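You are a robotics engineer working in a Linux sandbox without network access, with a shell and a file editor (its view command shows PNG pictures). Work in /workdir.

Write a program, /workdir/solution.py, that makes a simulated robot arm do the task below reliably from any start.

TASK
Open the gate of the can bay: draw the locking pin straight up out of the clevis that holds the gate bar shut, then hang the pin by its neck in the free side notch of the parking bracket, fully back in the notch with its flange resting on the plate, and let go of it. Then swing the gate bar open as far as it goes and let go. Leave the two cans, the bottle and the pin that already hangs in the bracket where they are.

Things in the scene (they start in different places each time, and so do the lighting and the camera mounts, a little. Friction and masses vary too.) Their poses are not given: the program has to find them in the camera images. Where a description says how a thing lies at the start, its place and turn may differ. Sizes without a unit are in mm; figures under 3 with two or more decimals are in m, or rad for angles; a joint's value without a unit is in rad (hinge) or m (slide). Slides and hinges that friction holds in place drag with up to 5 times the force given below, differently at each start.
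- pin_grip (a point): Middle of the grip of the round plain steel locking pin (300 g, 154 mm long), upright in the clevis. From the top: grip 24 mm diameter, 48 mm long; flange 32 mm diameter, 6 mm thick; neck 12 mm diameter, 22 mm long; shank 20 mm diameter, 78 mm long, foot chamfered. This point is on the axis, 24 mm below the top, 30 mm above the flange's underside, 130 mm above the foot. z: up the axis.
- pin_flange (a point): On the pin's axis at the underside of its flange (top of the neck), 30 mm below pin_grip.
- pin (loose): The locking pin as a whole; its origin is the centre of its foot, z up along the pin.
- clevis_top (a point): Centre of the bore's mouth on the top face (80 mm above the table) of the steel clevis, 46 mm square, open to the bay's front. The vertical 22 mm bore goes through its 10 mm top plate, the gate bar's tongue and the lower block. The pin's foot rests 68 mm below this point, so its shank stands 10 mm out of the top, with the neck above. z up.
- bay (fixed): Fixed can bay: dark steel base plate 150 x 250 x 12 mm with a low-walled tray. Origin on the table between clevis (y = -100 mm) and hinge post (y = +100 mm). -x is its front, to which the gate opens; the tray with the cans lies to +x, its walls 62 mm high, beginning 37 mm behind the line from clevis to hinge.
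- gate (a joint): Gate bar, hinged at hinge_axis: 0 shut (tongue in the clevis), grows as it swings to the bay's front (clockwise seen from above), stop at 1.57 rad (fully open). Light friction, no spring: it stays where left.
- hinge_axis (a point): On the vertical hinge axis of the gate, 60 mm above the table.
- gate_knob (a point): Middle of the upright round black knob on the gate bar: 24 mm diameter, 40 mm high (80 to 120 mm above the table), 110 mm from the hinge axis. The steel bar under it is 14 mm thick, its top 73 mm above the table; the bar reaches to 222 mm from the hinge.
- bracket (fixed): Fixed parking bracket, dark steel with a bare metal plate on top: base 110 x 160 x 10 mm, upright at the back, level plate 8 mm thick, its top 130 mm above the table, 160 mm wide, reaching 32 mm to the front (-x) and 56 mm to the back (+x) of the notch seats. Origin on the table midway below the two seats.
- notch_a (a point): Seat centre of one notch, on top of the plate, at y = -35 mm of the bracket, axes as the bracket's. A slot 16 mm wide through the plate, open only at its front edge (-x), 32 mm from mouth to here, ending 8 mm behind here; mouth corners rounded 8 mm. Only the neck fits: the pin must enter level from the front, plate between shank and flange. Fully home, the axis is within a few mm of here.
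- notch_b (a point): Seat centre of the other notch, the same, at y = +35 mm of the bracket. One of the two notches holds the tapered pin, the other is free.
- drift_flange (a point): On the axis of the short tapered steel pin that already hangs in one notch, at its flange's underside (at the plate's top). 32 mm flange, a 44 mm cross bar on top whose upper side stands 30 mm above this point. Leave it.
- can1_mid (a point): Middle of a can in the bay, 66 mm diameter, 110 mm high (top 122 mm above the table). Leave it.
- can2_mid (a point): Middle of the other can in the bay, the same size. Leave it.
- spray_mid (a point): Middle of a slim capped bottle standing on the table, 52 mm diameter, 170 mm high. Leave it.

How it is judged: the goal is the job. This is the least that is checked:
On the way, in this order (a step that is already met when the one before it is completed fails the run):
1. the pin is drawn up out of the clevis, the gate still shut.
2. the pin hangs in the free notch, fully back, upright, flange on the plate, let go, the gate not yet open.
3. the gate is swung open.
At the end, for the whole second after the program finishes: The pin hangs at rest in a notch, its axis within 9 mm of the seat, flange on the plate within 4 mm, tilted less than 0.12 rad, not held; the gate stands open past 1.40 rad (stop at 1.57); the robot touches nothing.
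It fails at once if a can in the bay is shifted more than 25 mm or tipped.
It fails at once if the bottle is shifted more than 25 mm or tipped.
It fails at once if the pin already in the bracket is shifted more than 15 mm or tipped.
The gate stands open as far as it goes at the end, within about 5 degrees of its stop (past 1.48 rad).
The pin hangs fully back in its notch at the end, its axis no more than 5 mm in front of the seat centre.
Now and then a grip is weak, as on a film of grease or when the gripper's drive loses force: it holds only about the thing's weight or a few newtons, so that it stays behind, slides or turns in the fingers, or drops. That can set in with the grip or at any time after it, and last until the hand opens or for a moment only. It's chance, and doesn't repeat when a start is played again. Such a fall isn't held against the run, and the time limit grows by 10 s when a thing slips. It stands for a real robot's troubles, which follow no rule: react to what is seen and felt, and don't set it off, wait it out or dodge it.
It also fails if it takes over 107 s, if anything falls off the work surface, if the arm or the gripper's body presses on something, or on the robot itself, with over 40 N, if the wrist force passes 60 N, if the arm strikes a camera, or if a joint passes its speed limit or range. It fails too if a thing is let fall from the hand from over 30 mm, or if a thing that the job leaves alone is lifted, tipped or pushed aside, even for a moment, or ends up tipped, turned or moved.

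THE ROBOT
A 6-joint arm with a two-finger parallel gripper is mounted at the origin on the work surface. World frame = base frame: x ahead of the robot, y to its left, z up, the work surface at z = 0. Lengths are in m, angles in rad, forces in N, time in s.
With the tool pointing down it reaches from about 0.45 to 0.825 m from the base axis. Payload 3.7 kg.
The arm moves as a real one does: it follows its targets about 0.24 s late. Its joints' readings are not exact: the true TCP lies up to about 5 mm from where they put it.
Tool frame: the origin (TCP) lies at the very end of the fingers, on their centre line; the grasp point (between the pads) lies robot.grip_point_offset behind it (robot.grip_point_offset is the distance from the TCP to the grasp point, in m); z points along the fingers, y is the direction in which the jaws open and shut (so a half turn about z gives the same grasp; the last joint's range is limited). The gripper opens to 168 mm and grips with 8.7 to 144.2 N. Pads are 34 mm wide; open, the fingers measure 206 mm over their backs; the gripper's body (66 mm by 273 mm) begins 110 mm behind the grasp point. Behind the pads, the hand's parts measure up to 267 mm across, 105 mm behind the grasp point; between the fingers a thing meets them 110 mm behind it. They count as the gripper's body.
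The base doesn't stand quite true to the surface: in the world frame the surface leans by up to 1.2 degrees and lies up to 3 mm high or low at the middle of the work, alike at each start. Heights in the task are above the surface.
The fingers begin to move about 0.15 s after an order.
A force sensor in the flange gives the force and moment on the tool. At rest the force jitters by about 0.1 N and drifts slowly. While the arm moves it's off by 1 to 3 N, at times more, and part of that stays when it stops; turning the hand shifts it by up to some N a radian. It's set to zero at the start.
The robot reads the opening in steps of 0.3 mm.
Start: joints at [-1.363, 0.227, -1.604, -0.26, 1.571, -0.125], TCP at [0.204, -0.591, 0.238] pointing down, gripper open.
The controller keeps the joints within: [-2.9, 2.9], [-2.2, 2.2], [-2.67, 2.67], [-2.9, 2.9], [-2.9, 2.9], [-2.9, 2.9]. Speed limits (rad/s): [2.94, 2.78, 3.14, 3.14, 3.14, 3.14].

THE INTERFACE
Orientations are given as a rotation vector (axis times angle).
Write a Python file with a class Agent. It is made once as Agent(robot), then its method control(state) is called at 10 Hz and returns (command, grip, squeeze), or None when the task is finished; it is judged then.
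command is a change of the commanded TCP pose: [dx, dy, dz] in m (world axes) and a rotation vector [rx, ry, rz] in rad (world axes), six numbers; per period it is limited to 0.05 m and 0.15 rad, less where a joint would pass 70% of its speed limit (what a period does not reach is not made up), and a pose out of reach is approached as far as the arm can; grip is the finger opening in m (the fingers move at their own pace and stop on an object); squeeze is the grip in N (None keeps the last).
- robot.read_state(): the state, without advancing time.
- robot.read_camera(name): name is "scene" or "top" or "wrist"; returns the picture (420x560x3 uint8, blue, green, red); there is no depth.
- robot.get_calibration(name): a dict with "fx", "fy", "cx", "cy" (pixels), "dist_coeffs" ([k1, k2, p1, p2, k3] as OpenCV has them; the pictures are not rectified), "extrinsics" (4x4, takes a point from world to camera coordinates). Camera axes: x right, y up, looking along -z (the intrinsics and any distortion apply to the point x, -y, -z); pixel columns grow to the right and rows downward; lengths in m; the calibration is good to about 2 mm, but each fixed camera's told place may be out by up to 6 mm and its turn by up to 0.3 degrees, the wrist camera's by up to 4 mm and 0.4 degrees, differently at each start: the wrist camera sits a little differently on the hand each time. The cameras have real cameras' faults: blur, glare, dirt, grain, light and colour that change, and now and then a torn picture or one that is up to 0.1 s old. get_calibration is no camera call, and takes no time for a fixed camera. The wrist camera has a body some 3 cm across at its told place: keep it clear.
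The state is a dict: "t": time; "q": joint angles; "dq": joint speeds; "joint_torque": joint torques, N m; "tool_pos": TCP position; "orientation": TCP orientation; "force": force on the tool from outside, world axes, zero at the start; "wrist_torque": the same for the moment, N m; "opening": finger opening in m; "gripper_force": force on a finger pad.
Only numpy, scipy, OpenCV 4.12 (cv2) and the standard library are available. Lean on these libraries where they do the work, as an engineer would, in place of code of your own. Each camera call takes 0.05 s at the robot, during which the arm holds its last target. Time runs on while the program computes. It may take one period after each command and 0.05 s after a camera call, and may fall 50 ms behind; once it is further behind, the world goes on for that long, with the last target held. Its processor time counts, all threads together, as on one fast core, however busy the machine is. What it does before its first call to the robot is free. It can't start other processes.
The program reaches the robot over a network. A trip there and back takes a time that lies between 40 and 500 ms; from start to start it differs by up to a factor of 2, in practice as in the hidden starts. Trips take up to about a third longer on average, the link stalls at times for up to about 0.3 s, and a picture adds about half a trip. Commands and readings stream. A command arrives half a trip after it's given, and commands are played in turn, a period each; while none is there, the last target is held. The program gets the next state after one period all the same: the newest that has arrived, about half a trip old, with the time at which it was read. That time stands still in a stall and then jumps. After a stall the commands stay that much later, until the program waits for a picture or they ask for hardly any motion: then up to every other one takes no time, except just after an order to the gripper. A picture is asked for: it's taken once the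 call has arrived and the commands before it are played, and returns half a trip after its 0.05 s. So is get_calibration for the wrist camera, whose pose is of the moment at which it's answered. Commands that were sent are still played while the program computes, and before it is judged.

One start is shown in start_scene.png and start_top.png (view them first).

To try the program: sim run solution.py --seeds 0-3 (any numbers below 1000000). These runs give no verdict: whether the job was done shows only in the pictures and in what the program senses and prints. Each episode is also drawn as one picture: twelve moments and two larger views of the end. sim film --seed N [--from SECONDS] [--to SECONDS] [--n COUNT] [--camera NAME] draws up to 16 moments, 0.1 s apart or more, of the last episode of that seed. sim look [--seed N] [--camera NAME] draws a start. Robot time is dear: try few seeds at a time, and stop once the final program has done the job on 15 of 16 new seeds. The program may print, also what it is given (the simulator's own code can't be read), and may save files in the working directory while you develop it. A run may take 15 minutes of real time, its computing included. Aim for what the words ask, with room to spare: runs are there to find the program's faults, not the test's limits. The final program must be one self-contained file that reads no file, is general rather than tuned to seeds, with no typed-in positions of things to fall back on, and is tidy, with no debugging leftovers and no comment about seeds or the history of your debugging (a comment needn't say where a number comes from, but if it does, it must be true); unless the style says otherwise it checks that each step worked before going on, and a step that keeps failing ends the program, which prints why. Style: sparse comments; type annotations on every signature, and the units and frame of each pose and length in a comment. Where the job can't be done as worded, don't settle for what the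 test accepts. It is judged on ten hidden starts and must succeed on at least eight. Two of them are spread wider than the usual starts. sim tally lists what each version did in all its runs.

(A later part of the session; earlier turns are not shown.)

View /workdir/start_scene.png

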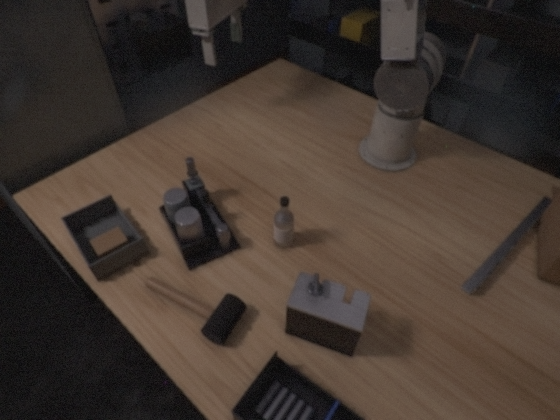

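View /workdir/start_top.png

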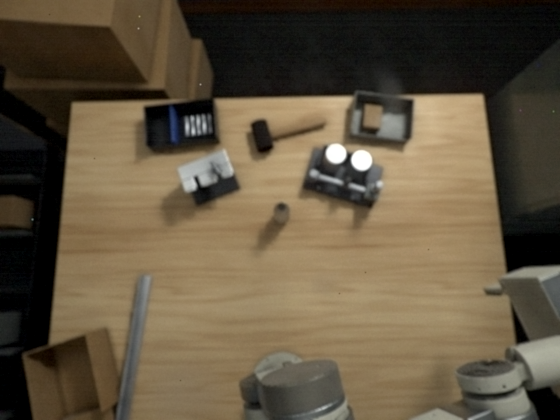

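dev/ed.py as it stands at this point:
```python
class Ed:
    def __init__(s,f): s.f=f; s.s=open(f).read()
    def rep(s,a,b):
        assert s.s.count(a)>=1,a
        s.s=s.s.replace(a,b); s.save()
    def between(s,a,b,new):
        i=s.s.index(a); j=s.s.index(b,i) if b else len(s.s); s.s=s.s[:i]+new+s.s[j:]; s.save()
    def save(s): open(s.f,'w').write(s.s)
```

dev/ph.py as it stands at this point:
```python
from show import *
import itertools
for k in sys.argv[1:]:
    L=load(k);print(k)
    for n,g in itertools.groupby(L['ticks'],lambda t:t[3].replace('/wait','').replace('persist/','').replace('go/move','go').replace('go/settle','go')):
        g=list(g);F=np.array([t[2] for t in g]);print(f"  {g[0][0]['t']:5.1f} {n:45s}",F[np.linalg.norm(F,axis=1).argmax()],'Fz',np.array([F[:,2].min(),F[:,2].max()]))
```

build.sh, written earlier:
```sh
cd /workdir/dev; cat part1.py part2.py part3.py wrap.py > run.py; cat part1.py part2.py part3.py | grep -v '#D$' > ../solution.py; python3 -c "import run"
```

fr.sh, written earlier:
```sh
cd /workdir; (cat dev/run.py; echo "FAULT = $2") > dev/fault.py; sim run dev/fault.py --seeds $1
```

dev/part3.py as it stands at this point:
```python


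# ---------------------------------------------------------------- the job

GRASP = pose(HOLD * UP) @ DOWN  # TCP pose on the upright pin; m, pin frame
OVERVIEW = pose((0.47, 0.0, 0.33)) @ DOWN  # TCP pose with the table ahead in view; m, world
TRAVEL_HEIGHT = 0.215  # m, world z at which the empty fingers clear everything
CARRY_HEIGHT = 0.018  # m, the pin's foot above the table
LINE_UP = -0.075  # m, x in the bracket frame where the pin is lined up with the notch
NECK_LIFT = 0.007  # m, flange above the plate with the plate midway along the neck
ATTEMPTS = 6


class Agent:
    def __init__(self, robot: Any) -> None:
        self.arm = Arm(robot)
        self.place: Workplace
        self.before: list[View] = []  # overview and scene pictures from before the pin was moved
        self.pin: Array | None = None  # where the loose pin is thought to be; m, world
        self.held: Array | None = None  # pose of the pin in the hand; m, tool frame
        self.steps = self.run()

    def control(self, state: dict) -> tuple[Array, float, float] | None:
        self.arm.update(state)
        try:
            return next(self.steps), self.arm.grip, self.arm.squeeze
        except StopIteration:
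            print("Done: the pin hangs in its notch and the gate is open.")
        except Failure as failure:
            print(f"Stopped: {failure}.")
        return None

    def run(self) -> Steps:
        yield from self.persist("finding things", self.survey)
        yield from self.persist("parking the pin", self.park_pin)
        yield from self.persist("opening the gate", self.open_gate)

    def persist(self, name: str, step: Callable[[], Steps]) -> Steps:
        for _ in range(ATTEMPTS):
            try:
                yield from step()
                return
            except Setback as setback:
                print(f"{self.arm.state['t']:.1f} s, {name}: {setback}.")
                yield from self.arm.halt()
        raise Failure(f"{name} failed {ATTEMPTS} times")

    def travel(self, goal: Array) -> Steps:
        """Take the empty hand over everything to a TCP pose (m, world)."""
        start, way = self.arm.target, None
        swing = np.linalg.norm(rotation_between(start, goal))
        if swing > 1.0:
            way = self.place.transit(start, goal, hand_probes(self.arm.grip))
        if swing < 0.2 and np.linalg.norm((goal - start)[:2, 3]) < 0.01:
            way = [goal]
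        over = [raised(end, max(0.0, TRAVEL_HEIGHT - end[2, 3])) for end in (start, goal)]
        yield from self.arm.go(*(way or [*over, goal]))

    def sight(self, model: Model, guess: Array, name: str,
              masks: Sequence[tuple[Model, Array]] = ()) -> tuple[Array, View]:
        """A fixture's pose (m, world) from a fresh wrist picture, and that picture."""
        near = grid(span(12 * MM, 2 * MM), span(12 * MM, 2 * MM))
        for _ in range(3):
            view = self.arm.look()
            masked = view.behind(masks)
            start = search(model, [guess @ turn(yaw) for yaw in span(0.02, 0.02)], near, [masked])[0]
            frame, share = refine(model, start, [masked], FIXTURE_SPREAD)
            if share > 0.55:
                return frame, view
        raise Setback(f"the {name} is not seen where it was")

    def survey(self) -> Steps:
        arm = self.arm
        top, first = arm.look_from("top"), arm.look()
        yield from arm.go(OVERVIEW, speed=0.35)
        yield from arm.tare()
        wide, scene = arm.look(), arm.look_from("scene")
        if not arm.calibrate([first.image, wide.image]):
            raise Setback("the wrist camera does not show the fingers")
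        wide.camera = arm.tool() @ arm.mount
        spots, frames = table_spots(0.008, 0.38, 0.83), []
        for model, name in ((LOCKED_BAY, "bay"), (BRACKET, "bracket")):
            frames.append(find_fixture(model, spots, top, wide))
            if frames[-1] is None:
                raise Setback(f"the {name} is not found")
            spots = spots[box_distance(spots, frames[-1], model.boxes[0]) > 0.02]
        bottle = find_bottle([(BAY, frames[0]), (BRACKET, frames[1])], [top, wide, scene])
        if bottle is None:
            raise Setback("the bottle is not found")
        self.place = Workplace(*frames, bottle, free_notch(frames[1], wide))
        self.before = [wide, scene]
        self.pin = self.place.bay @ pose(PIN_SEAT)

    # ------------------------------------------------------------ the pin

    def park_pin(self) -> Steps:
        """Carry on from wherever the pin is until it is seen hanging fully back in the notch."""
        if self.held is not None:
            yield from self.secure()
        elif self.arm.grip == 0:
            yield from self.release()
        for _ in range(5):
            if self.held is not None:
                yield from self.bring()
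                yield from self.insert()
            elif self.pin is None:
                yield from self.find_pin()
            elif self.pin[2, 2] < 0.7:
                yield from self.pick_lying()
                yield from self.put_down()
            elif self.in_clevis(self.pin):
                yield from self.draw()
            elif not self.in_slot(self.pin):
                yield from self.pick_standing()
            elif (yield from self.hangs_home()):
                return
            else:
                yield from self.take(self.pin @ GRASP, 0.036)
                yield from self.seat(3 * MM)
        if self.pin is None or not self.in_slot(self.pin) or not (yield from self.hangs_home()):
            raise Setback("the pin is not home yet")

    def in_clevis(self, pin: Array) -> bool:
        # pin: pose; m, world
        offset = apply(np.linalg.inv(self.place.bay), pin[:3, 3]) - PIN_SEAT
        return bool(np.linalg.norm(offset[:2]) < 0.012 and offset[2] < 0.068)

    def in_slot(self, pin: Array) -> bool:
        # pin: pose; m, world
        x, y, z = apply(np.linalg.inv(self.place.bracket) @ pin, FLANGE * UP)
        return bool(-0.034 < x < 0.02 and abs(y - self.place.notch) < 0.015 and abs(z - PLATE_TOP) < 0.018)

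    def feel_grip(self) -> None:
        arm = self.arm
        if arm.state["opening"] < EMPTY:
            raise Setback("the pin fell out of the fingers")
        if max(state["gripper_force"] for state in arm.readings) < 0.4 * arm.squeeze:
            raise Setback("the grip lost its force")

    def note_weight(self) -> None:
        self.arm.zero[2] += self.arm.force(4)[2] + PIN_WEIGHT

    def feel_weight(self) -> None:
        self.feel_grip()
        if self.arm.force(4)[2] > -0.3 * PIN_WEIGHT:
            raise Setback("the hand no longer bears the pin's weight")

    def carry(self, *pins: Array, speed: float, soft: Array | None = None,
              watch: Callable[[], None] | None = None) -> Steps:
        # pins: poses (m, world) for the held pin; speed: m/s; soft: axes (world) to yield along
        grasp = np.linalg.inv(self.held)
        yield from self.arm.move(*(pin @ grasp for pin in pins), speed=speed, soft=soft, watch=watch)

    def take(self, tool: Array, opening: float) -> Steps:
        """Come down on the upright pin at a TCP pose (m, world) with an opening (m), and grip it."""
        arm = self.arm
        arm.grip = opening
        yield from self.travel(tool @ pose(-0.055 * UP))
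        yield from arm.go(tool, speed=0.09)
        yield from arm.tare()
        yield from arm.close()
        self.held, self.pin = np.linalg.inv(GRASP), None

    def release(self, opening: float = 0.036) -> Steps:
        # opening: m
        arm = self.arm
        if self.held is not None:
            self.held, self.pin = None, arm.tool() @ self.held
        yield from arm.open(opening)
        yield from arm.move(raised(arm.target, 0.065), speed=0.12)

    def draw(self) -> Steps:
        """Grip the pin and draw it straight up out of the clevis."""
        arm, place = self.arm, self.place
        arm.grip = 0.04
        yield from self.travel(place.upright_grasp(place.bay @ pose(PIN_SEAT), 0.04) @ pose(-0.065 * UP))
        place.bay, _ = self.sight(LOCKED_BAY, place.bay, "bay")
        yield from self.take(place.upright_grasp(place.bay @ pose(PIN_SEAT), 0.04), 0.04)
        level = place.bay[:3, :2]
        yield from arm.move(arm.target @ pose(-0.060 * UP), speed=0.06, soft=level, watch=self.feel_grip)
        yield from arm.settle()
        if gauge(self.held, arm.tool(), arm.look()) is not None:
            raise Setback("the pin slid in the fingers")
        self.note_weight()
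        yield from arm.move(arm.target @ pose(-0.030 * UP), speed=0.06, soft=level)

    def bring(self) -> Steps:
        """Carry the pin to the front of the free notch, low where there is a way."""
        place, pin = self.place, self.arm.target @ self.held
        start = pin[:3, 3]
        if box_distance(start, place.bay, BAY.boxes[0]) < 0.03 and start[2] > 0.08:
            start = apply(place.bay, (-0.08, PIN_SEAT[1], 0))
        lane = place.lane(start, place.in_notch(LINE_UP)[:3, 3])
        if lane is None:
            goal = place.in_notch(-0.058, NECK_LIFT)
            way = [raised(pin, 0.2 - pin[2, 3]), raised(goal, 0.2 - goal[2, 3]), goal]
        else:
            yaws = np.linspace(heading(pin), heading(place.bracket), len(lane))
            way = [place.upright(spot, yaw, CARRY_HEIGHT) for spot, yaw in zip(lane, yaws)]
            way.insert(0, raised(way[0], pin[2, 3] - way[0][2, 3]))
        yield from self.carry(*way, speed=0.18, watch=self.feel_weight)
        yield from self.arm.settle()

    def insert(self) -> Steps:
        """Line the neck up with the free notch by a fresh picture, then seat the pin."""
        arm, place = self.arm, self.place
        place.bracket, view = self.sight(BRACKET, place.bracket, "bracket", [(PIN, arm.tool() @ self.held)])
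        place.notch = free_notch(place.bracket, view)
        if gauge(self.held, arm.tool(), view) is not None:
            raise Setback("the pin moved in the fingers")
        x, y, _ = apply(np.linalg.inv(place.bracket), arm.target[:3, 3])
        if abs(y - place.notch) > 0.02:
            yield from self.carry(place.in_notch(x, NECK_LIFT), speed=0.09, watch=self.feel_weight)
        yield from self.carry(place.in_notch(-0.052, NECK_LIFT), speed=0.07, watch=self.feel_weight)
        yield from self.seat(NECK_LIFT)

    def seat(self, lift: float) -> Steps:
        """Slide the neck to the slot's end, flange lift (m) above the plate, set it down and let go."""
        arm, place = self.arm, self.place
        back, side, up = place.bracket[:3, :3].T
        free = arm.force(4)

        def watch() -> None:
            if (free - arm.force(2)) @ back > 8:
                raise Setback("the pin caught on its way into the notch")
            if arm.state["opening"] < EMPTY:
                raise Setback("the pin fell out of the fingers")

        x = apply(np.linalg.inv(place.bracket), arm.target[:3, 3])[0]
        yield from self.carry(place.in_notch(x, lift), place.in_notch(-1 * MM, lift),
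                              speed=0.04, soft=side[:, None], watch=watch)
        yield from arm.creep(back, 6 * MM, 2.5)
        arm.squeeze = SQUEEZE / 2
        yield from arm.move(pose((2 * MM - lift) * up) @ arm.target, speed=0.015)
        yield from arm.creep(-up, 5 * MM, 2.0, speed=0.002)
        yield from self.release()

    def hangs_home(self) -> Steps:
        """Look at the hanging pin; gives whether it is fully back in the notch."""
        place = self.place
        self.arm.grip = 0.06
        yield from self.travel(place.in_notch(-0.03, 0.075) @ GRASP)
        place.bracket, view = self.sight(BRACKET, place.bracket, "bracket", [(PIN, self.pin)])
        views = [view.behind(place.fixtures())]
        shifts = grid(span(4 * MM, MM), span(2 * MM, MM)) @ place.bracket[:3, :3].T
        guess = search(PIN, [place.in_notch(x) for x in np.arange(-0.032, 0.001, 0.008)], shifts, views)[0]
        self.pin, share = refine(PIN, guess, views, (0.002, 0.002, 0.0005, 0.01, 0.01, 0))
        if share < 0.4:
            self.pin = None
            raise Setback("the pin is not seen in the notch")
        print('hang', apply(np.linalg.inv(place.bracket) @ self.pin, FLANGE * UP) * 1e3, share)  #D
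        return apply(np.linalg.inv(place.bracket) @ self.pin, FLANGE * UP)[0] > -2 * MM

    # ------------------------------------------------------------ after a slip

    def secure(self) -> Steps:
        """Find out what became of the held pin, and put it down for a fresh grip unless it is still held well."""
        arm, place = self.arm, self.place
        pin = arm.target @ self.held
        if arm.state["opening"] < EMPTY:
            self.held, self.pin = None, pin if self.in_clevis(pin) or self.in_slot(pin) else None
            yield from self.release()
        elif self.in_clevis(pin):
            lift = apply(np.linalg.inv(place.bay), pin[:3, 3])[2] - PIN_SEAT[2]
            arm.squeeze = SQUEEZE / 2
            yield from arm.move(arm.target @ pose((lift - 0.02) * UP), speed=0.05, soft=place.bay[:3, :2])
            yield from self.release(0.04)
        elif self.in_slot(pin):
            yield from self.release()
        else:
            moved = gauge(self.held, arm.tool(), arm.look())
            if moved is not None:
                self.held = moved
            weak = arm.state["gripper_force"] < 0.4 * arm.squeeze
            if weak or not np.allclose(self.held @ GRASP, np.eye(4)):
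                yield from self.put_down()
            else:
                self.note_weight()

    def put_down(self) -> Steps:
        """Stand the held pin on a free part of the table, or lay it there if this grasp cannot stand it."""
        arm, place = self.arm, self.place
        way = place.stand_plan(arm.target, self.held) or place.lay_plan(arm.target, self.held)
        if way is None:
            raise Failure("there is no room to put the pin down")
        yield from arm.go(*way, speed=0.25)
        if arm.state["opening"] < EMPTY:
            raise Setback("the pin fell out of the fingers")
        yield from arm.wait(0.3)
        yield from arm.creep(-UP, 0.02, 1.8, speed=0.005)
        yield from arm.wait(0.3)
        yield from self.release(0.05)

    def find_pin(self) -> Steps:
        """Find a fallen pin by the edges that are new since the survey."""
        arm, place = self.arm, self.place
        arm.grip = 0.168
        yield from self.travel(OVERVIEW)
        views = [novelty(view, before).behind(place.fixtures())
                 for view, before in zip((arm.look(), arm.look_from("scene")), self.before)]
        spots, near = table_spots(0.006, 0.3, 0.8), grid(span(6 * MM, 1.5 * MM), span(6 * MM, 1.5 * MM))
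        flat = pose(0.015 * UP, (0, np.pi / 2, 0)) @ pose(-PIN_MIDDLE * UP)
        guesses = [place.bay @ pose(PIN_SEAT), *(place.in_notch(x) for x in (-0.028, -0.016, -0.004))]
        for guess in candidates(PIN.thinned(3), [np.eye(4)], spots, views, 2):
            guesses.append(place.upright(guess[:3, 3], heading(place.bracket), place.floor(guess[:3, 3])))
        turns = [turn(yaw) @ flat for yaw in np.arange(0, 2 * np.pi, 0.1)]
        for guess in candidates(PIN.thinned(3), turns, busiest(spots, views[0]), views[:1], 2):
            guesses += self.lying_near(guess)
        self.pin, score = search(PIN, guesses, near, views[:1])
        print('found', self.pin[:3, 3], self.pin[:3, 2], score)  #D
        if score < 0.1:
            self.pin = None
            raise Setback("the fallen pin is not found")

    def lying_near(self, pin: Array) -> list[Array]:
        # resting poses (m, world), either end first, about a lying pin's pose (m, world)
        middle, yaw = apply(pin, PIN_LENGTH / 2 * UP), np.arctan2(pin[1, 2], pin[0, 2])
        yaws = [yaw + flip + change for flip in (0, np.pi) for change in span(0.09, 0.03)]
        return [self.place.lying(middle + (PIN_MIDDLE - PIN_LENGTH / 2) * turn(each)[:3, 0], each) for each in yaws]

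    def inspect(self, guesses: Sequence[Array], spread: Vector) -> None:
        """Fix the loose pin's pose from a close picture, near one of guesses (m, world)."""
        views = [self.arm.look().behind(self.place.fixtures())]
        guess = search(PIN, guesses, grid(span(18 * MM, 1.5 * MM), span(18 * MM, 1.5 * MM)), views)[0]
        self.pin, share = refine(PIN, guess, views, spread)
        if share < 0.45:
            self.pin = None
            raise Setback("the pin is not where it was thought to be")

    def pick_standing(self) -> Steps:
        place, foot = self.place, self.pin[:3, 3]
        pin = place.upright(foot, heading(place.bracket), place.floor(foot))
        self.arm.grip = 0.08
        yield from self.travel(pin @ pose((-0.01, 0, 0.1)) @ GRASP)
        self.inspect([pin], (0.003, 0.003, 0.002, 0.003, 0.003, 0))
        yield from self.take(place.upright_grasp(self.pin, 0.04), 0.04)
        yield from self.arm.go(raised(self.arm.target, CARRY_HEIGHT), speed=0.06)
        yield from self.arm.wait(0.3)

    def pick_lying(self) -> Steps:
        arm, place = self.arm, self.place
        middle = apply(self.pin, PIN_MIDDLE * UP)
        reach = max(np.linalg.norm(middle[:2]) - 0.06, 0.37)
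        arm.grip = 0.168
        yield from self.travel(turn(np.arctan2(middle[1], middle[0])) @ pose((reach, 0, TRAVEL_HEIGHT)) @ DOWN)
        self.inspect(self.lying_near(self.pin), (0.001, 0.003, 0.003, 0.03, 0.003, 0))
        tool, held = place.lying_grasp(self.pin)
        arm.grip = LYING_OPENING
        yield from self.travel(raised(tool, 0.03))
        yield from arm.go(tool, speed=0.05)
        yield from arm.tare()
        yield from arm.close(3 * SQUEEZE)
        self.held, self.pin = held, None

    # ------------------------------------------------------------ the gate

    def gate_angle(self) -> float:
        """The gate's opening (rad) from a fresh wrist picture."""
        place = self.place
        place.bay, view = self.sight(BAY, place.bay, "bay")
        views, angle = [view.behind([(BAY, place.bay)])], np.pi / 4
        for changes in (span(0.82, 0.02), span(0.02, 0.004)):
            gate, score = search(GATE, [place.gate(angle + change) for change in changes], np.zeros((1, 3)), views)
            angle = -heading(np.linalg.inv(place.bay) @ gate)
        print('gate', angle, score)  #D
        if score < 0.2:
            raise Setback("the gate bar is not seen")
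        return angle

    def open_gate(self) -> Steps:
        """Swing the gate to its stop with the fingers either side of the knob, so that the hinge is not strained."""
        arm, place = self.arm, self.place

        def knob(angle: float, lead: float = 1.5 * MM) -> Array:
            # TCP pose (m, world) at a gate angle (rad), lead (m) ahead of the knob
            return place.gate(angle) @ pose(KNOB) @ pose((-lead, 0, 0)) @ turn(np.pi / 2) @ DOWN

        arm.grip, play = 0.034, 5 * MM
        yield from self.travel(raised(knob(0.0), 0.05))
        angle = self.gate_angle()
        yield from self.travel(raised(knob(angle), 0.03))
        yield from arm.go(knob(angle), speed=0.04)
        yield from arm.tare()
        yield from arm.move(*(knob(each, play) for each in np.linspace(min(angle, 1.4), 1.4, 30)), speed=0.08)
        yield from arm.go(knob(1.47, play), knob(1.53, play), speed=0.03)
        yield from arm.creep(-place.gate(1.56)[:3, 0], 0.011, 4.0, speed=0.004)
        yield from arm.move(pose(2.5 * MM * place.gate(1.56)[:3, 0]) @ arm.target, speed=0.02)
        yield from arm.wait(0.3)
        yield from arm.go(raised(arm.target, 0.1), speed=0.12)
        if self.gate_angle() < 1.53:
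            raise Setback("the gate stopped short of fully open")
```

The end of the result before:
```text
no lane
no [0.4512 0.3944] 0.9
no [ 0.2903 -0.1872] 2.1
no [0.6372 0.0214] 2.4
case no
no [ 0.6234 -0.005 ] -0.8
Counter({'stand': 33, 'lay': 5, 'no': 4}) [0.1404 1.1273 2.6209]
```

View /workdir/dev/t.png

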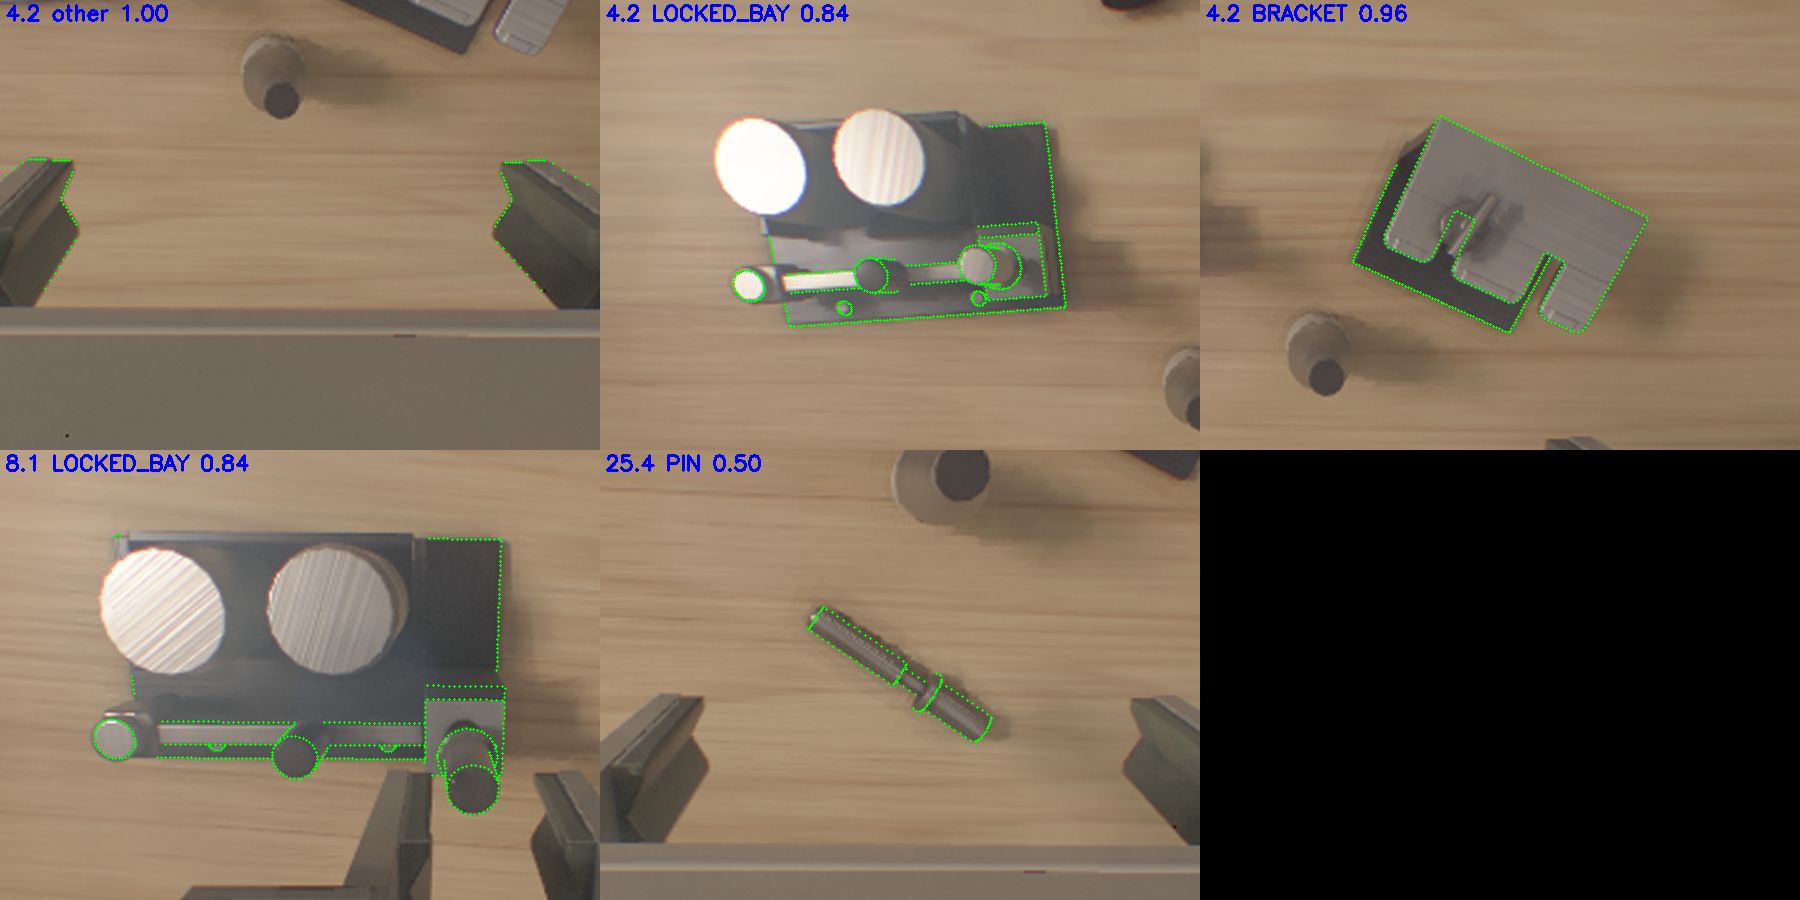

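```bash
cd /workdir/dev; python3 - <<'E'
from ed import Ed
Ed('part3.py').rep("if share < 0.45:","if share < 0.3:")
E
sh build.sh; sh fr.sh 3-4 "('bring',18,6,.030)"
```

```text
seed 3: stopped at 107.01 s: out of time (107.01 s, 2.37 s of it while the program computed)
  peaks (forces smoothed over 0.04 s; joint_speed as a share of its limit): {'wrist_N': 26.48, 'joint_speed': 0.5}
  printed:
    dev/logs/219868_12026.pkl
    bottle [0.57 0.02 0.67] [0.72 0.02 0.34] [0.72 0.04 0.35] [0.49 0.18 0.36] [0.33 0.39 0.3 ]
    gauge 0.55 0.55 [  1.0999  -1.9843 -14.9994]
    INJECT 16.2
    16.8 s, parking the pin: the hand no longer bears the pin's weight.
    found [ 0.4138 -0.2421  0.0071] [-0.2159  0.9739  0.0704] 0.33441904971474096
    gauge 0.61 0.61 [ 0. -1. -0.]
    hang [  2.415   35.1576 130.0252] 0.6739130434782609
    gate -0.002601836602551649 0.6253606725622106
    91.1 s, opening the gate: the hand met resistance.
    gate 1.5693981633974499 0.6210636309723356
    104.1 s, opening the gate: the hand met resistance.
seed 4: ran (80.17 s, 2.26 s of it while the program computed)
  peaks (forces smoothed over 0.04 s; joint_speed as a share of its limit): {'wrist_N': 21.06, 'joint_speed': 0.37}
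  printed:
    dev/logs/219868_12025.pkl
    bottle [ 0.47 -0.    0.81] [0.48 0.   0.67] [0.49 0.   0.57] [0.53 0.13 0.31] [0.73 0.05 0.26]
    gauge 0.51 0.5 [  1.0999  -3.9843 -14.9994]
    INJECT 16.1
    16.8 s, parking the pin: the grip lost its force.
    found [0.6309 0.0513 0.0123] [-0.8561  0.5138  0.0553] 0.29727872713344305
    gauge 0.58 0.56 [-1. -4. -0.]
    hang [  3.0074 -36.3234 130.0664] 0.782608695652174
    gate 0.013398163397448431 0.5741248236762153
    gate 1.5773981633974499 0.5875509486478918
    Done: the pin hangs in its notch and the gate is open.
seed 3 drawn, picture: /workdir/pics/film_10_3.png
seed 4 drawn, picture: /workdir/pics/film_10_4.png
2 run
```

```bash
cd /workdir/dev; python3 ph.py 12026 | head -70; python3 show.py ticks 12026 86 93.5; python3 show.py fits 12026; sim film --seed 3 --from 16 --to 68 --n 16
```

```text
12026
    0.1 survey/go                                     [-1.0 -2.7 -0.8] Fz [-2.2  1.0]
    3.6 survey/tare                                   [-2.1 -0.5 -0.8] Fz [-0.9 -0.6]
    3.9 park_pin/draw/travel/go                       [0.3 1.9 1.5] Fz [-1.4  1.8]
    7.8 park_pin/draw/take/travel/go                  [1.1 0.7 0.4] Fz [-0.0  0.8]
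    9.1 park_pin/draw/take/go                         [0.5 0.3 1.5] Fz [-0.3  1.5]
   10.6 park_pin/draw/take/tare                       [-0.1  0.8  0.3] Fz [0.2 0.3]
   10.9 park_pin/draw/take/close                      [0.2 0.3 0.3] Fz [-0.0  0.4]
   11.6 park_pin/draw/move                            [ 2.0 -2.2 -5.8] Fz [-5.8  0.1]
   12.9 park_pin/draw/settle                          [ 0.3  0.3 -4.8] Fz [-4.8 -3.9]
   13.4 park_pin/draw/move                            [ 0.1  0.2 -3.8] Fz [-3.8 -3.0]
   14.6 park_pin/bring/carry/move                     [ 1.8 -1.2 -4.3] Fz [-4.3  1.0]
   16.8 halt                                          [0.3 1.1 1.9] Fz [0.1 1.9]
   17.8 park_pin/secure/release/open                  [ 0.9 -0.4  1.5] Fz [1.2 1.5]
   18.4 park_pin/secure/release/move                  [ 0.9 -0.3  1.7] Fz [-0.4  1.7]
   19.4 park_pin/find_pin/travel/go                   [1.1 0.2 2.3] Fz [-0.1  2.3]
   21.2 park_pin/pick_lying/travel/go                 [ 1.8 -0.6  4.0] Fz [-0.5  4.1]
   27.4 park_pin/pick_lying/go                        [-0.0 -1.0  1.7] Fz [0.6 1.7]
   28.8 park_pin/pick_lying/tare                      [ 0.2 -0.1  1.4] Fz [1.3 1.4]
   29.1 park_pin/pick_lying/close                     [-0.6  0.2  1.0] Fz [-0.3  1.0]
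   29.8 park_pin/put_down/go                          [-0.2 -1.4 -6.3] Fz [-6.3  1.0]
   33.2 park_pin/put_down                             [-0.6 -0.2 -4.0] Fz [-4.0 -3.9]
   33.6 park_pin/put_down/creep                       [-0.7  0.0 -4.3] Fz [-4.3 -1.4]
   35.4 park_pin/put_down                             [-4.2  1.4 14.7] Fz [ 4.0 14.7]
   35.8 park_pin/put_down/release/open                [-0.3  0.0 -3.8] Fz [-3.8  2.1]
   36.4 park_pin/put_down/release/move                [-1.0 -0.1 -1.1] Fz [-1.4  0.2]
   37.5 park_pin/pick_lying/travel/go                 [0.0 0.9 3.4] Fz [-2.4  3.4]
   44.2 park_pin/pick_lying/go                        [-0.7  0.9  0.3] Fz [-0.3  0.9]
   45.6 park_pin/pick_lying/tare                      [-0.9  0.4  0.2] Fz [0.2 0.2]
   45.9 park_pin/pick_lying/close                     [-0.0 -0.4 -0.5] Fz [-0.5  0.5]
   46.6 park_pin/put_down/go                          [ 0.1 -0.8 -6.4] Fz [-6.4  0.9]
   50.7 park_pin/put_down                             [ 0.1 -0.1 -4.2] Fz [-4.2 -3.8]
   51.0 park_pin/put_down/creep                       [ 0.0 -0.0 -4.4] Fz [-4.4 -0.2]
   52.9 park_pin/put_down                             [-3.8  2.4 16.7] Fz [ 8.6 16.7]
   53.2 park_pin/put_down/release/open                [-2.2  1.6  8.5] Fz [-4.3  8.5]
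   53.8 park_pin/put_down/release/move                [ 0.7  0.4 -1.4] Fz [-1.5 -0.4]
   54.9 park_pin/pick_standing/travel/go              [-0.1 -0.1 -2.7] Fz [-2.7  1.0]
   58.2 park_pin/pick_standing/take/travel/go         [ 0.3 -0.5  1.5] Fz [-1.1  1.5]
   59.8 park_pin/pick_standing/take/go                [ 0.8 -1.0 -0.0] Fz [-0.7  0.8]
   61.3 park_pin/pick_standing/take/tare              [ 0.9 -0.3  0.1] Fz [0.1 0.2]
   61.6 park_pin/pick_standing/take/close             [-0.0  0.2  0.3] Fz [-0.2  0.3]
   62.3 park_pin/pick_standing/go                     [-0.5  0.4 -5.4] Fz [-5.4  0.2]
   63.4 park_pin/pick_standing                        [-0.1  0.1 -4.4] Fz [-4.4 -4.2]
   63.7 park_pin/bring/carry/move                     [-1.0  0.2 -5.3] Fz [-5.3 -2.8]
   68.9 park_pin/bring/settle                         [-1.1  2.1 -4.4] Fz [-4.7 -3.6]
   69.6 park_pin/insert/carry/move                    [-0.9 -0.2 -4.5] Fz [-4.5 -4.2]
   70.5 park_pin/insert/seat/carry/move               [-0.8  0.2 -4.8] Fz [-4.8 -3.6]
   72.0 park_pin/insert/seat/creep                    [-4.6  0.3 -3.4] Fz [-4.6 -3.4]
   73.8 park_pin/insert/seat/move                     [-7.0  1.6 -3.2] Fz [-4.0 -3.1]
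   74.4 park_pin/insert/seat/creep                    [-1.9  0.3 -3.9] Fz [-4.0 -0.7]
   76.1 park_pin/insert/seat/release/open             [-3.6 -1.4  7.3] Fz [-0.1  7.3]
   76.7 park_pin/insert/seat/release/move             [-1.2 -0.5 -1.4] Fz [-1.4 -0.0]
   77.8 park_pin/hangs_home/travel/go                 [-1.0 -0.2 -0.8] Fz [-0.9  0.5]
   79.1 open_gate/travel/go                           [-0.2  2.9 -0.3] Fz [-1.3  2.2]
   84.3 open_gate/go                                  [-0.3  0.3  1.2] Fz [-0.5  1.2]
   85.8 open_gate/tare                                [-0.7  0.6  0.0] Fz [-0.2  0.3]
   86.1 open_gate/move                                [ 8.6  2.5 -2.3] Fz [-3.3  0.3]
   88.3 open_gate/go                                  [-0.7 -3.7  0.8] Fz [-2.1  1.8]
   89.7 open_gate/creep                               [  4.7 -10.0  -8.9] Fz [-8.9  0.9]
   91.1 halt                                          [ 13.2 -15.7 -18.8] Fz [-18.8   3.4]
   92.2 open_gate/travel/go                           [ 1.4 -3.9 -6.0] Fz [-6.0  1.9]
   99.0 open_gate/go                                  [ 0.8 -0.1  0.4] Fz [-0.3  0.8]
  100.4 open_gate/tare                                [-0.1  0.4 -0.2] Fz [-0.2 -0.1]
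  100.8 open_gate/move                                [-0.3 -0.2  0.4] Fz [-0.1  0.4]
  101.2 open_gate/go                                  [ 3.2 -2.1 -0.5] Fz [-2.2  0.8]
  102.5 open_gate/creep                               [  6.8 -10.7 -10.7] Fz [-10.7   1.9]
  104.0 open_gate/move                                [ 10.3 -13.5 -13.8] Fz [-13.8 -13.8]
  104.1 halt                                          [ 12.7 -16.2 -16.5] Fz [-16.5   3.9]
  105.0 open_gate/travel/go                           [ 3.4 -6.0 -8.5] Fz [-8.5  1.6]
86.0 persist/open_gate/tare/wait [ 502.3 -197.4   97.4] e [-0.1  0.2 -0.5] F [-0.3  0.1  0.3] o 34.0 0
86.1 persist/open_gate/move [ 502.3 -197.4   97.2] e [-1.9 -0.3 -0.3] F [-0.0  0.0 -0.0] o 34.0 0
86.2 persist/open_gate/move [ 502.2 -197.4   97.1] e [-7.5 -1.7 -0.3] F [-0.1 -0.0 -0.4] o 34.0 0
86.3 persist/open_gate/move [ 502.2 -197.4   97.1] e [-15.1  -2.9  -0.2] F [-0.1  0.2 -0.0] o 34.0 0
86.4 persist/open_gate/move [ 502.1 -197.3   97.0] e [-22.7  -3.6  -0.2] F [0.1 0.2 0.3] o 34.0 0
86.4 persist/open_gate/move [ 502.1 -197.3   97.0] e [-30.3  -3.7  -0.2] F [0.1 0.2 0.3] o 34.0 0
86.6 persist/open_gate/move [ 497.7 -197.4   95.8] e [-33.6  -3.3   0.9] F [ 8.6  2.5 -2.3] o 34.0 2
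86.7 persist/open_gate/move [ 493.2 -198.5   96.2] e [-36.7  -1.1   0.5] F [ 2.6  0.5 -2.5] o 34.0 1
86.8 persist/open_gate/move [ 487.0 -199.7   96.6] e [-38.0   1.6   0.2] F [ 3.3 -0.2 -2.8] o 34.0 1
86.9 persist/open_gate/move [ 480.9 -200.4   96.7] e [-39.3   4.3   0.0] F [ 2.7 -0.6 -2.6] o 34.0 1
87.0 persist/open_gate/move [ 473.0 -200.7   96.8] e [-38.7   7.2  -0.1] F [ 3.2 -1.0 -2.4] o 34.0 1
87.1 persist/open_gate/move [ 466.2 -200.5   96.9] e [-38.9  10.1  -0.2] F [ 2.9 -2.1 -2.3] o 34.0 1
87.2 persist/open_gate/move [ 458.1 -199.6   96.9] e [-37.6  12.8  -0.3] F [ 3.1 -1.3 -2.0] o 34.0 1
87.3 persist/open_gate/move [ 450.5 -198.3   97.0] e [-36.6  15.6  -0.3] F [ 2.5 -2.2 -2.6] o 34.0 1
87.4 persist/open_gate/move [ 443.1 -196.5   97.0] e [-35.3  18.3  -0.4] F [ 2.2 -2.7 -2.5] o 34.0 1
87.5 persist/open_gate/move [ 435.2 -193.9   97.0] e [-33.3  20.6  -0.4] F [ 1.9 -3.1 -2.3] o 34.0 1
87.6 persist/open_gate/move [ 429.3 -191.4   97.0] e [-32.9  23.6  -0.4] F [ 2.1 -3.3 -1.5] o 34.0 1
87.7 persist/open_gate/move [ 421.9 -187.8   97.0] e [-30.6  25.7  -0.4] F [ 1.5 -3.0 -1.9] o 34.0 1
87.8 persist/open_gate/move [ 414.9 -183.6   97.1] e [-28.3  27.6  -0.5] F [ 2.1 -2.2 -3.3] o 34.0 1
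87.9 persist/open_gate/move [ 409.4 -179.7   97.2] e [-26.9  30.1  -0.6] F [ 3.3 -0.2 -3.0] o 34.0 1
88.0 persist/open_gate/move [ 403.9 -175.4   97.2] e [-25.2  32.5  -0.7] F [ 2.8 -0.2 -2.2] o 34.0 1
88.1 persist/open_gate/move [ 397.9 -169.8   97.3] e [-21.7  32.1  -0.7] F [ 2.2 -2.7 -2.2] o 34.0 1
88.2 persist/open_gate/move [ 392.7 -164.2   97.3] e [-17.3  28.3  -0.7] F [ 2.0 -2.5 -2.8] o 34.0 1
88.3 persist/open_gate/go/move [ 387.9 -158.3   97.3] e [-12.8  23.1  -0.7] F [ 1.0 -2.5 -2.1] o 34.0 1
88.3 persist/open_gate/go/move [ 386.5 -156.3   97.3] e [-12.0  23.0  -0.7] F [ 0.9 -2.7 -1.6] o 34.0 1
88.5 persist/open_gate/go/move [ 380.1 -146.2   97.4] e [-6.7 15.5 -0.8] F [ 0.3 -2.4 -1.9] o 34.0 1
88.6 persist/open_gate/go/move [ 377.8 -141.7   97.6] e [-5.3 13.6 -1.0] F [ 0.3 -2.4 -1.3] o 34.0 1
88.7 persist/open_gate/go/move [ 376.5 -139.1   97.6] e [-4.9 13.7 -1.0] F [ 0.8 -2.0 -1.1] o 34.0 1
88.8 persist/open_gate/go/move [ 375.9 -137.5   97.4] e [-4.8 14.0 -0.9] F [ 1.0 -2.5  1.6] o 34.0 1
88.9 persist/open_gate/go/move [ 374.9 -135.3   97.0] e [-4.1 12.6 -0.4] F [ 1.4 -3.0  1.8] o 34.0 1
89.0 persist/open_gate/go/settle/wait [ 373.9 -133.0   96.7] e [-3.1 10.2 -0.1] F [ 0.8 -2.5  1.8] o 34.0 1
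89.1 persist/open_gate/go/settle/wait [ 372.9 -130.3   96.7] e [-2.1  7.5 -0.1] F [ 0.2 -2.7  0.5] o 34.0 1
89.2 persist/open_gate/go/settle/wait [ 372.0 -127.5   96.7] e [-1.2  4.7 -0.1] F [-0.7 -3.7  0.8] o 34.0 1
89.3 persist/open_gate/go/settle/wait [ 371.4 -125.3   96.7] e [-0.6  2.5 -0.1] F [-0.8 -3.4 -0.1] o 34.0 1
89.4 persist/open_gate/go/settle/wait [ 371.1 -124.0   96.7] e [-0.3  1.3 -0.1] F [-0.7 -2.9 -0.3] o 34.0 1
89.5 persist/open_gate/go/settle/wait [ 370.9 -123.4   96.7] e [-0.1  0.6 -0.1] F [-0.0 -2.8  0.6] o 34.0 1
89.6 persist/open_gate/go/settle/wait [ 370.9 -123.2   96.7] e [-0.1  0.4 -0.1] F [-0.4 -2.7  0.8] o 34.0 1
89.7 persist/open_gate/creep [ 370.9 -123.1   96.7] e [-0.2  0.7 -0.1] F [-0.3 -3.0  0.9] o 34.0 1
89.8 persist/open_gate/creep [ 370.8 -123.0   96.7] e [-0.3  1.0 -0.1] F [-0.3 -2.7  0.9] o 34.0 1
89.9 persist/open_gate/creep [ 370.8 -123.0   96.7] e [-0.4  1.4 -0.1] F [-0.4 -2.7  0.9] o 34.0 1
90.0 persist/open_gate/creep [ 370.8 -122.9   96.7] e [-0.4  1.7 -0.1] F [-0.6 -2.8  0.7] o 34.0 1
90.1 persist/open_gate/creep [ 370.7 -122.7   96.7] e [-0.5  1.8 -0.1] F [-0.7 -2.8  0.6] o 34.0 1
90.2 persist/open_gate/creep [ 370.6 -122.4   96.6] e [-0.5  1.9 -0.1] F [-0.9 -2.7 -0.1] o 34.0 1
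90.3 persist/open_gate/creep [ 370.5 -122.0   96.6] e [-0.5  1.9 -0.1] F [-0.8 -3.1  0.1] o 34.0 1
90.4 persist/open_gate/creep [ 370.4 -121.6   96.6] e [-0.5  1.9 -0.1] F [-1.0 -3.1  0.3] o 34.0 1
90.5 persist/open_gate/creep [ 370.3 -121.2   96.6] e [-0.5  1.9 -0.1] F [-0.6 -3.0 -0.1] o 34.0 1
90.6 persist/open_gate/creep [ 370.2 -120.8   96.7] e [-0.5  1.9 -0.1] F [-0.3 -3.2 -0.3] o 34.0 1
90.7 persist/open_gate/creep [ 370.1 -120.5   96.7] e [-0.5  1.9 -0.1] F [-0.1 -3.0 -0.6] o 34.0 1
90.8 persist/open_gate/creep [ 370.0 -120.1   96.7] e [-0.5  1.9 -0.1] F [-0.3 -3.4 -0.2] o 34.0 1
90.9 persist/open_gate/creep [ 369.9 -119.7   96.7] e [-0.5  1.9 -0.1] F [-0.5 -3.1 -0.8] o 34.0 1
91.0 persist/open_gate/creep [ 369.8 -119.6   96.8] e [ 0.2 -0.6 -0.2] F [  4.7 -10.0  -8.9] o 34.0 5
91.1 persist/halt [ 369.7 -119.5   96.8] e [ 0.4 -0.6 -0.4] F [ 13.2 -15.7 -18.8] o 34.0 9
91.2 persist/halt [ 369.6 -119.5   97.0] e [ 0.5 -0.6 -0.7] F [ 13.0 -17.0 -17.6] o 34.4 10
91.3 persist/halt [ 369.6 -119.5   97.0] e [ 0.6 -0.5 -0.9] F [ 11.3 -16.5 -16.6] o 34.4 9
91.4 persist/halt/wait [ 369.6 -119.6   96.9] e [ 0.5 -0.5 -0.8] F [  8.6 -11.2  -6.4] o 34.0 6
91.5 persist/halt/wait [ 369.7 -119.7   96.8] e [ 0.4 -0.4 -0.7] F [ 0.5 -5.4  3.4] o 34.0 2
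91.6 persist/halt/wait [ 369.8 -119.7   96.6] e [ 0.4 -0.4 -0.5] F [ 0.3 -4.9  2.2] o 34.0 2
91.7 persist/halt/wait [ 370.0 -119.6   96.4] e [ 0.2 -0.4 -0.2] F [ 0.1 -4.1  1.7] o 34.0 2
91.8 persist/halt/wait [ 370.1 -119.6   96.2] e [ 0.1 -0.4 -0.0] F [ 0.5 -3.4  1.4] o 34.0 1
91.9 persist/halt/wait [ 370.1 -119.6   96.1] e [ 0.1 -0.4  0.1] F [ 0.8 -2.8  0.9] o 34.0 1
92.0 persist/halt/wait [ 370.1 -119.6   96.0] e [ 0.1 -0.4  0.1] F [ 1.0 -2.1  0.6] o 34.0 1
92.1 persist/halt/wait [ 370.1 -119.6   96.0] e [ 0.1 -0.4  0.2] F [ 1.1 -1.7  0.2] o 34.0 1
92.2 persist/open_gate/travel/go/move [ 370.1 -119.7   96.0] e [ 0.1 -0.4  1.7] F [ 0.3 -1.2 -0.5] o 34.0 0
92.3 persist/open_gate/travel/go/move [ 370.1 -119.7   96.0] e [ 0.1 -0.4  8.3] F [ 0.3 -0.8 -1.2] o 34.0 0
92.4 persist/open_gate/travel/go/move [ 370.1 -119.7   96.0] e [ 0.0 -0.3 22.6] F [ 0.3 -0.4 -0.6] o 34.0 0
92.5 persist/open_gate/travel/go/move [ 370.3 -119.9   96.3] e [-0.2 -0.2 44.5] F [ 0.7 -0.4 -0.8] o 34.0 0
92.6 persist/open_gate/travel/go/move [ 369.7 -119.7   97.1] e [ 0.5 -0.3 70.8] F [ 2.5 -3.1 -4.8] o 34.0 2
92.7 persist/open_gate/travel/go/move [ 369.0 -119.9  101.1] e [ 1.2 -0.1 95.5] F [ 1.4 -3.9 -6.0] o 34.0 2
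92.8 persist/open_gate/travel/go/move [ 369.0 -120.0  112.3] e [ 8.6 -4.4 90.1] F [ 0.2  0.0 -2.8] o 34.0 0
92.9 persist/open_gate/travel/go/move [ 370.0 -120.5  130.1] e [16.2 -8.8 74.7] F [ 0.2 -0.5 -1.4] o 34.0 0
93.0 persist/open_gate/travel/go/move [ 371.4 -121.4  153.8] e [ 23.5 -13.1  52.9] F [ 0.6 -0.7 -2.5] o 34.0 0
93.1 persist/open_gate/travel/go/move [ 374.5 -123.1  179.2] e [ 29.2 -16.5  29.2] F [0.1 0.3 1.9] o 34.0 0
93.2 persist/open_gate/travel/go/move [ 378.5 -125.4  194.5] e [ 34.2 -19.4  15.1] F [-0.7 -0.3  0.8] o 34.0 0
93.3 persist/open_gate/travel/go/move [ 384.3 -128.7  202.6] e [ 37.4 -21.4   7.7] F [-0.1  0.4 -0.4] o 34.0 0
93.4 persist/open_gate/travel/go/move [ 390.4 -132.3  205.7] e [ 40.4 -23.2   5.0] F [-1.8  0.3 -0.0] o 34.0 0
3.9 other [ 1.3 -1.2 -2.1] [-3.2  0.0 -0.0] 1.0
3.9 LOCKED_BAY [ 499.0 -186.6   -0.1] [282.4  -3.4   2.3] 0.92
3.9 BRACKET [484.3 301.5  11.7] [-316.6   -6.7   13.3] 0.84
7.8 LOCKED_BAY [ 501.9 -189.0   -2.0] [279.0  -5.4  10.8] 0.84
24.1 PIN [ 408.9 -246.2    7.0] [ 1574.2  -151.7 -1499.0] 0.71
40.5 PIN [ 321.1 -347.3    5.4] [ 1520.5   624.4 -1480.5] 0.74
58.2 PIN [ 321.3 -345.5   -4.1] [-316.6   -6.5   11.1] 0.93
69.6 BRACKET [477.7 306.7   0.9] [-314.2   -2.9   14.9] 0.85
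79.1 BRACKET [477.2 307.3   1.2] [-319.1    1.4   13.8] 0.91
79.1 PIN [491.1 339.1  31.6] [-319.1   -3.9   10.1] 0.67
82.8 BAY [ 501.7 -190.1   -1.1] [278.0  -3.0   0.8] 0.96
95.5 BAY [ 501.5 -190.0   -0.8] [279.1   2.2   2.3] 0.94
picture: /workdir/dev/pics/part_0_3.png
```

View /workdir/dev/pics/part_0_3.png

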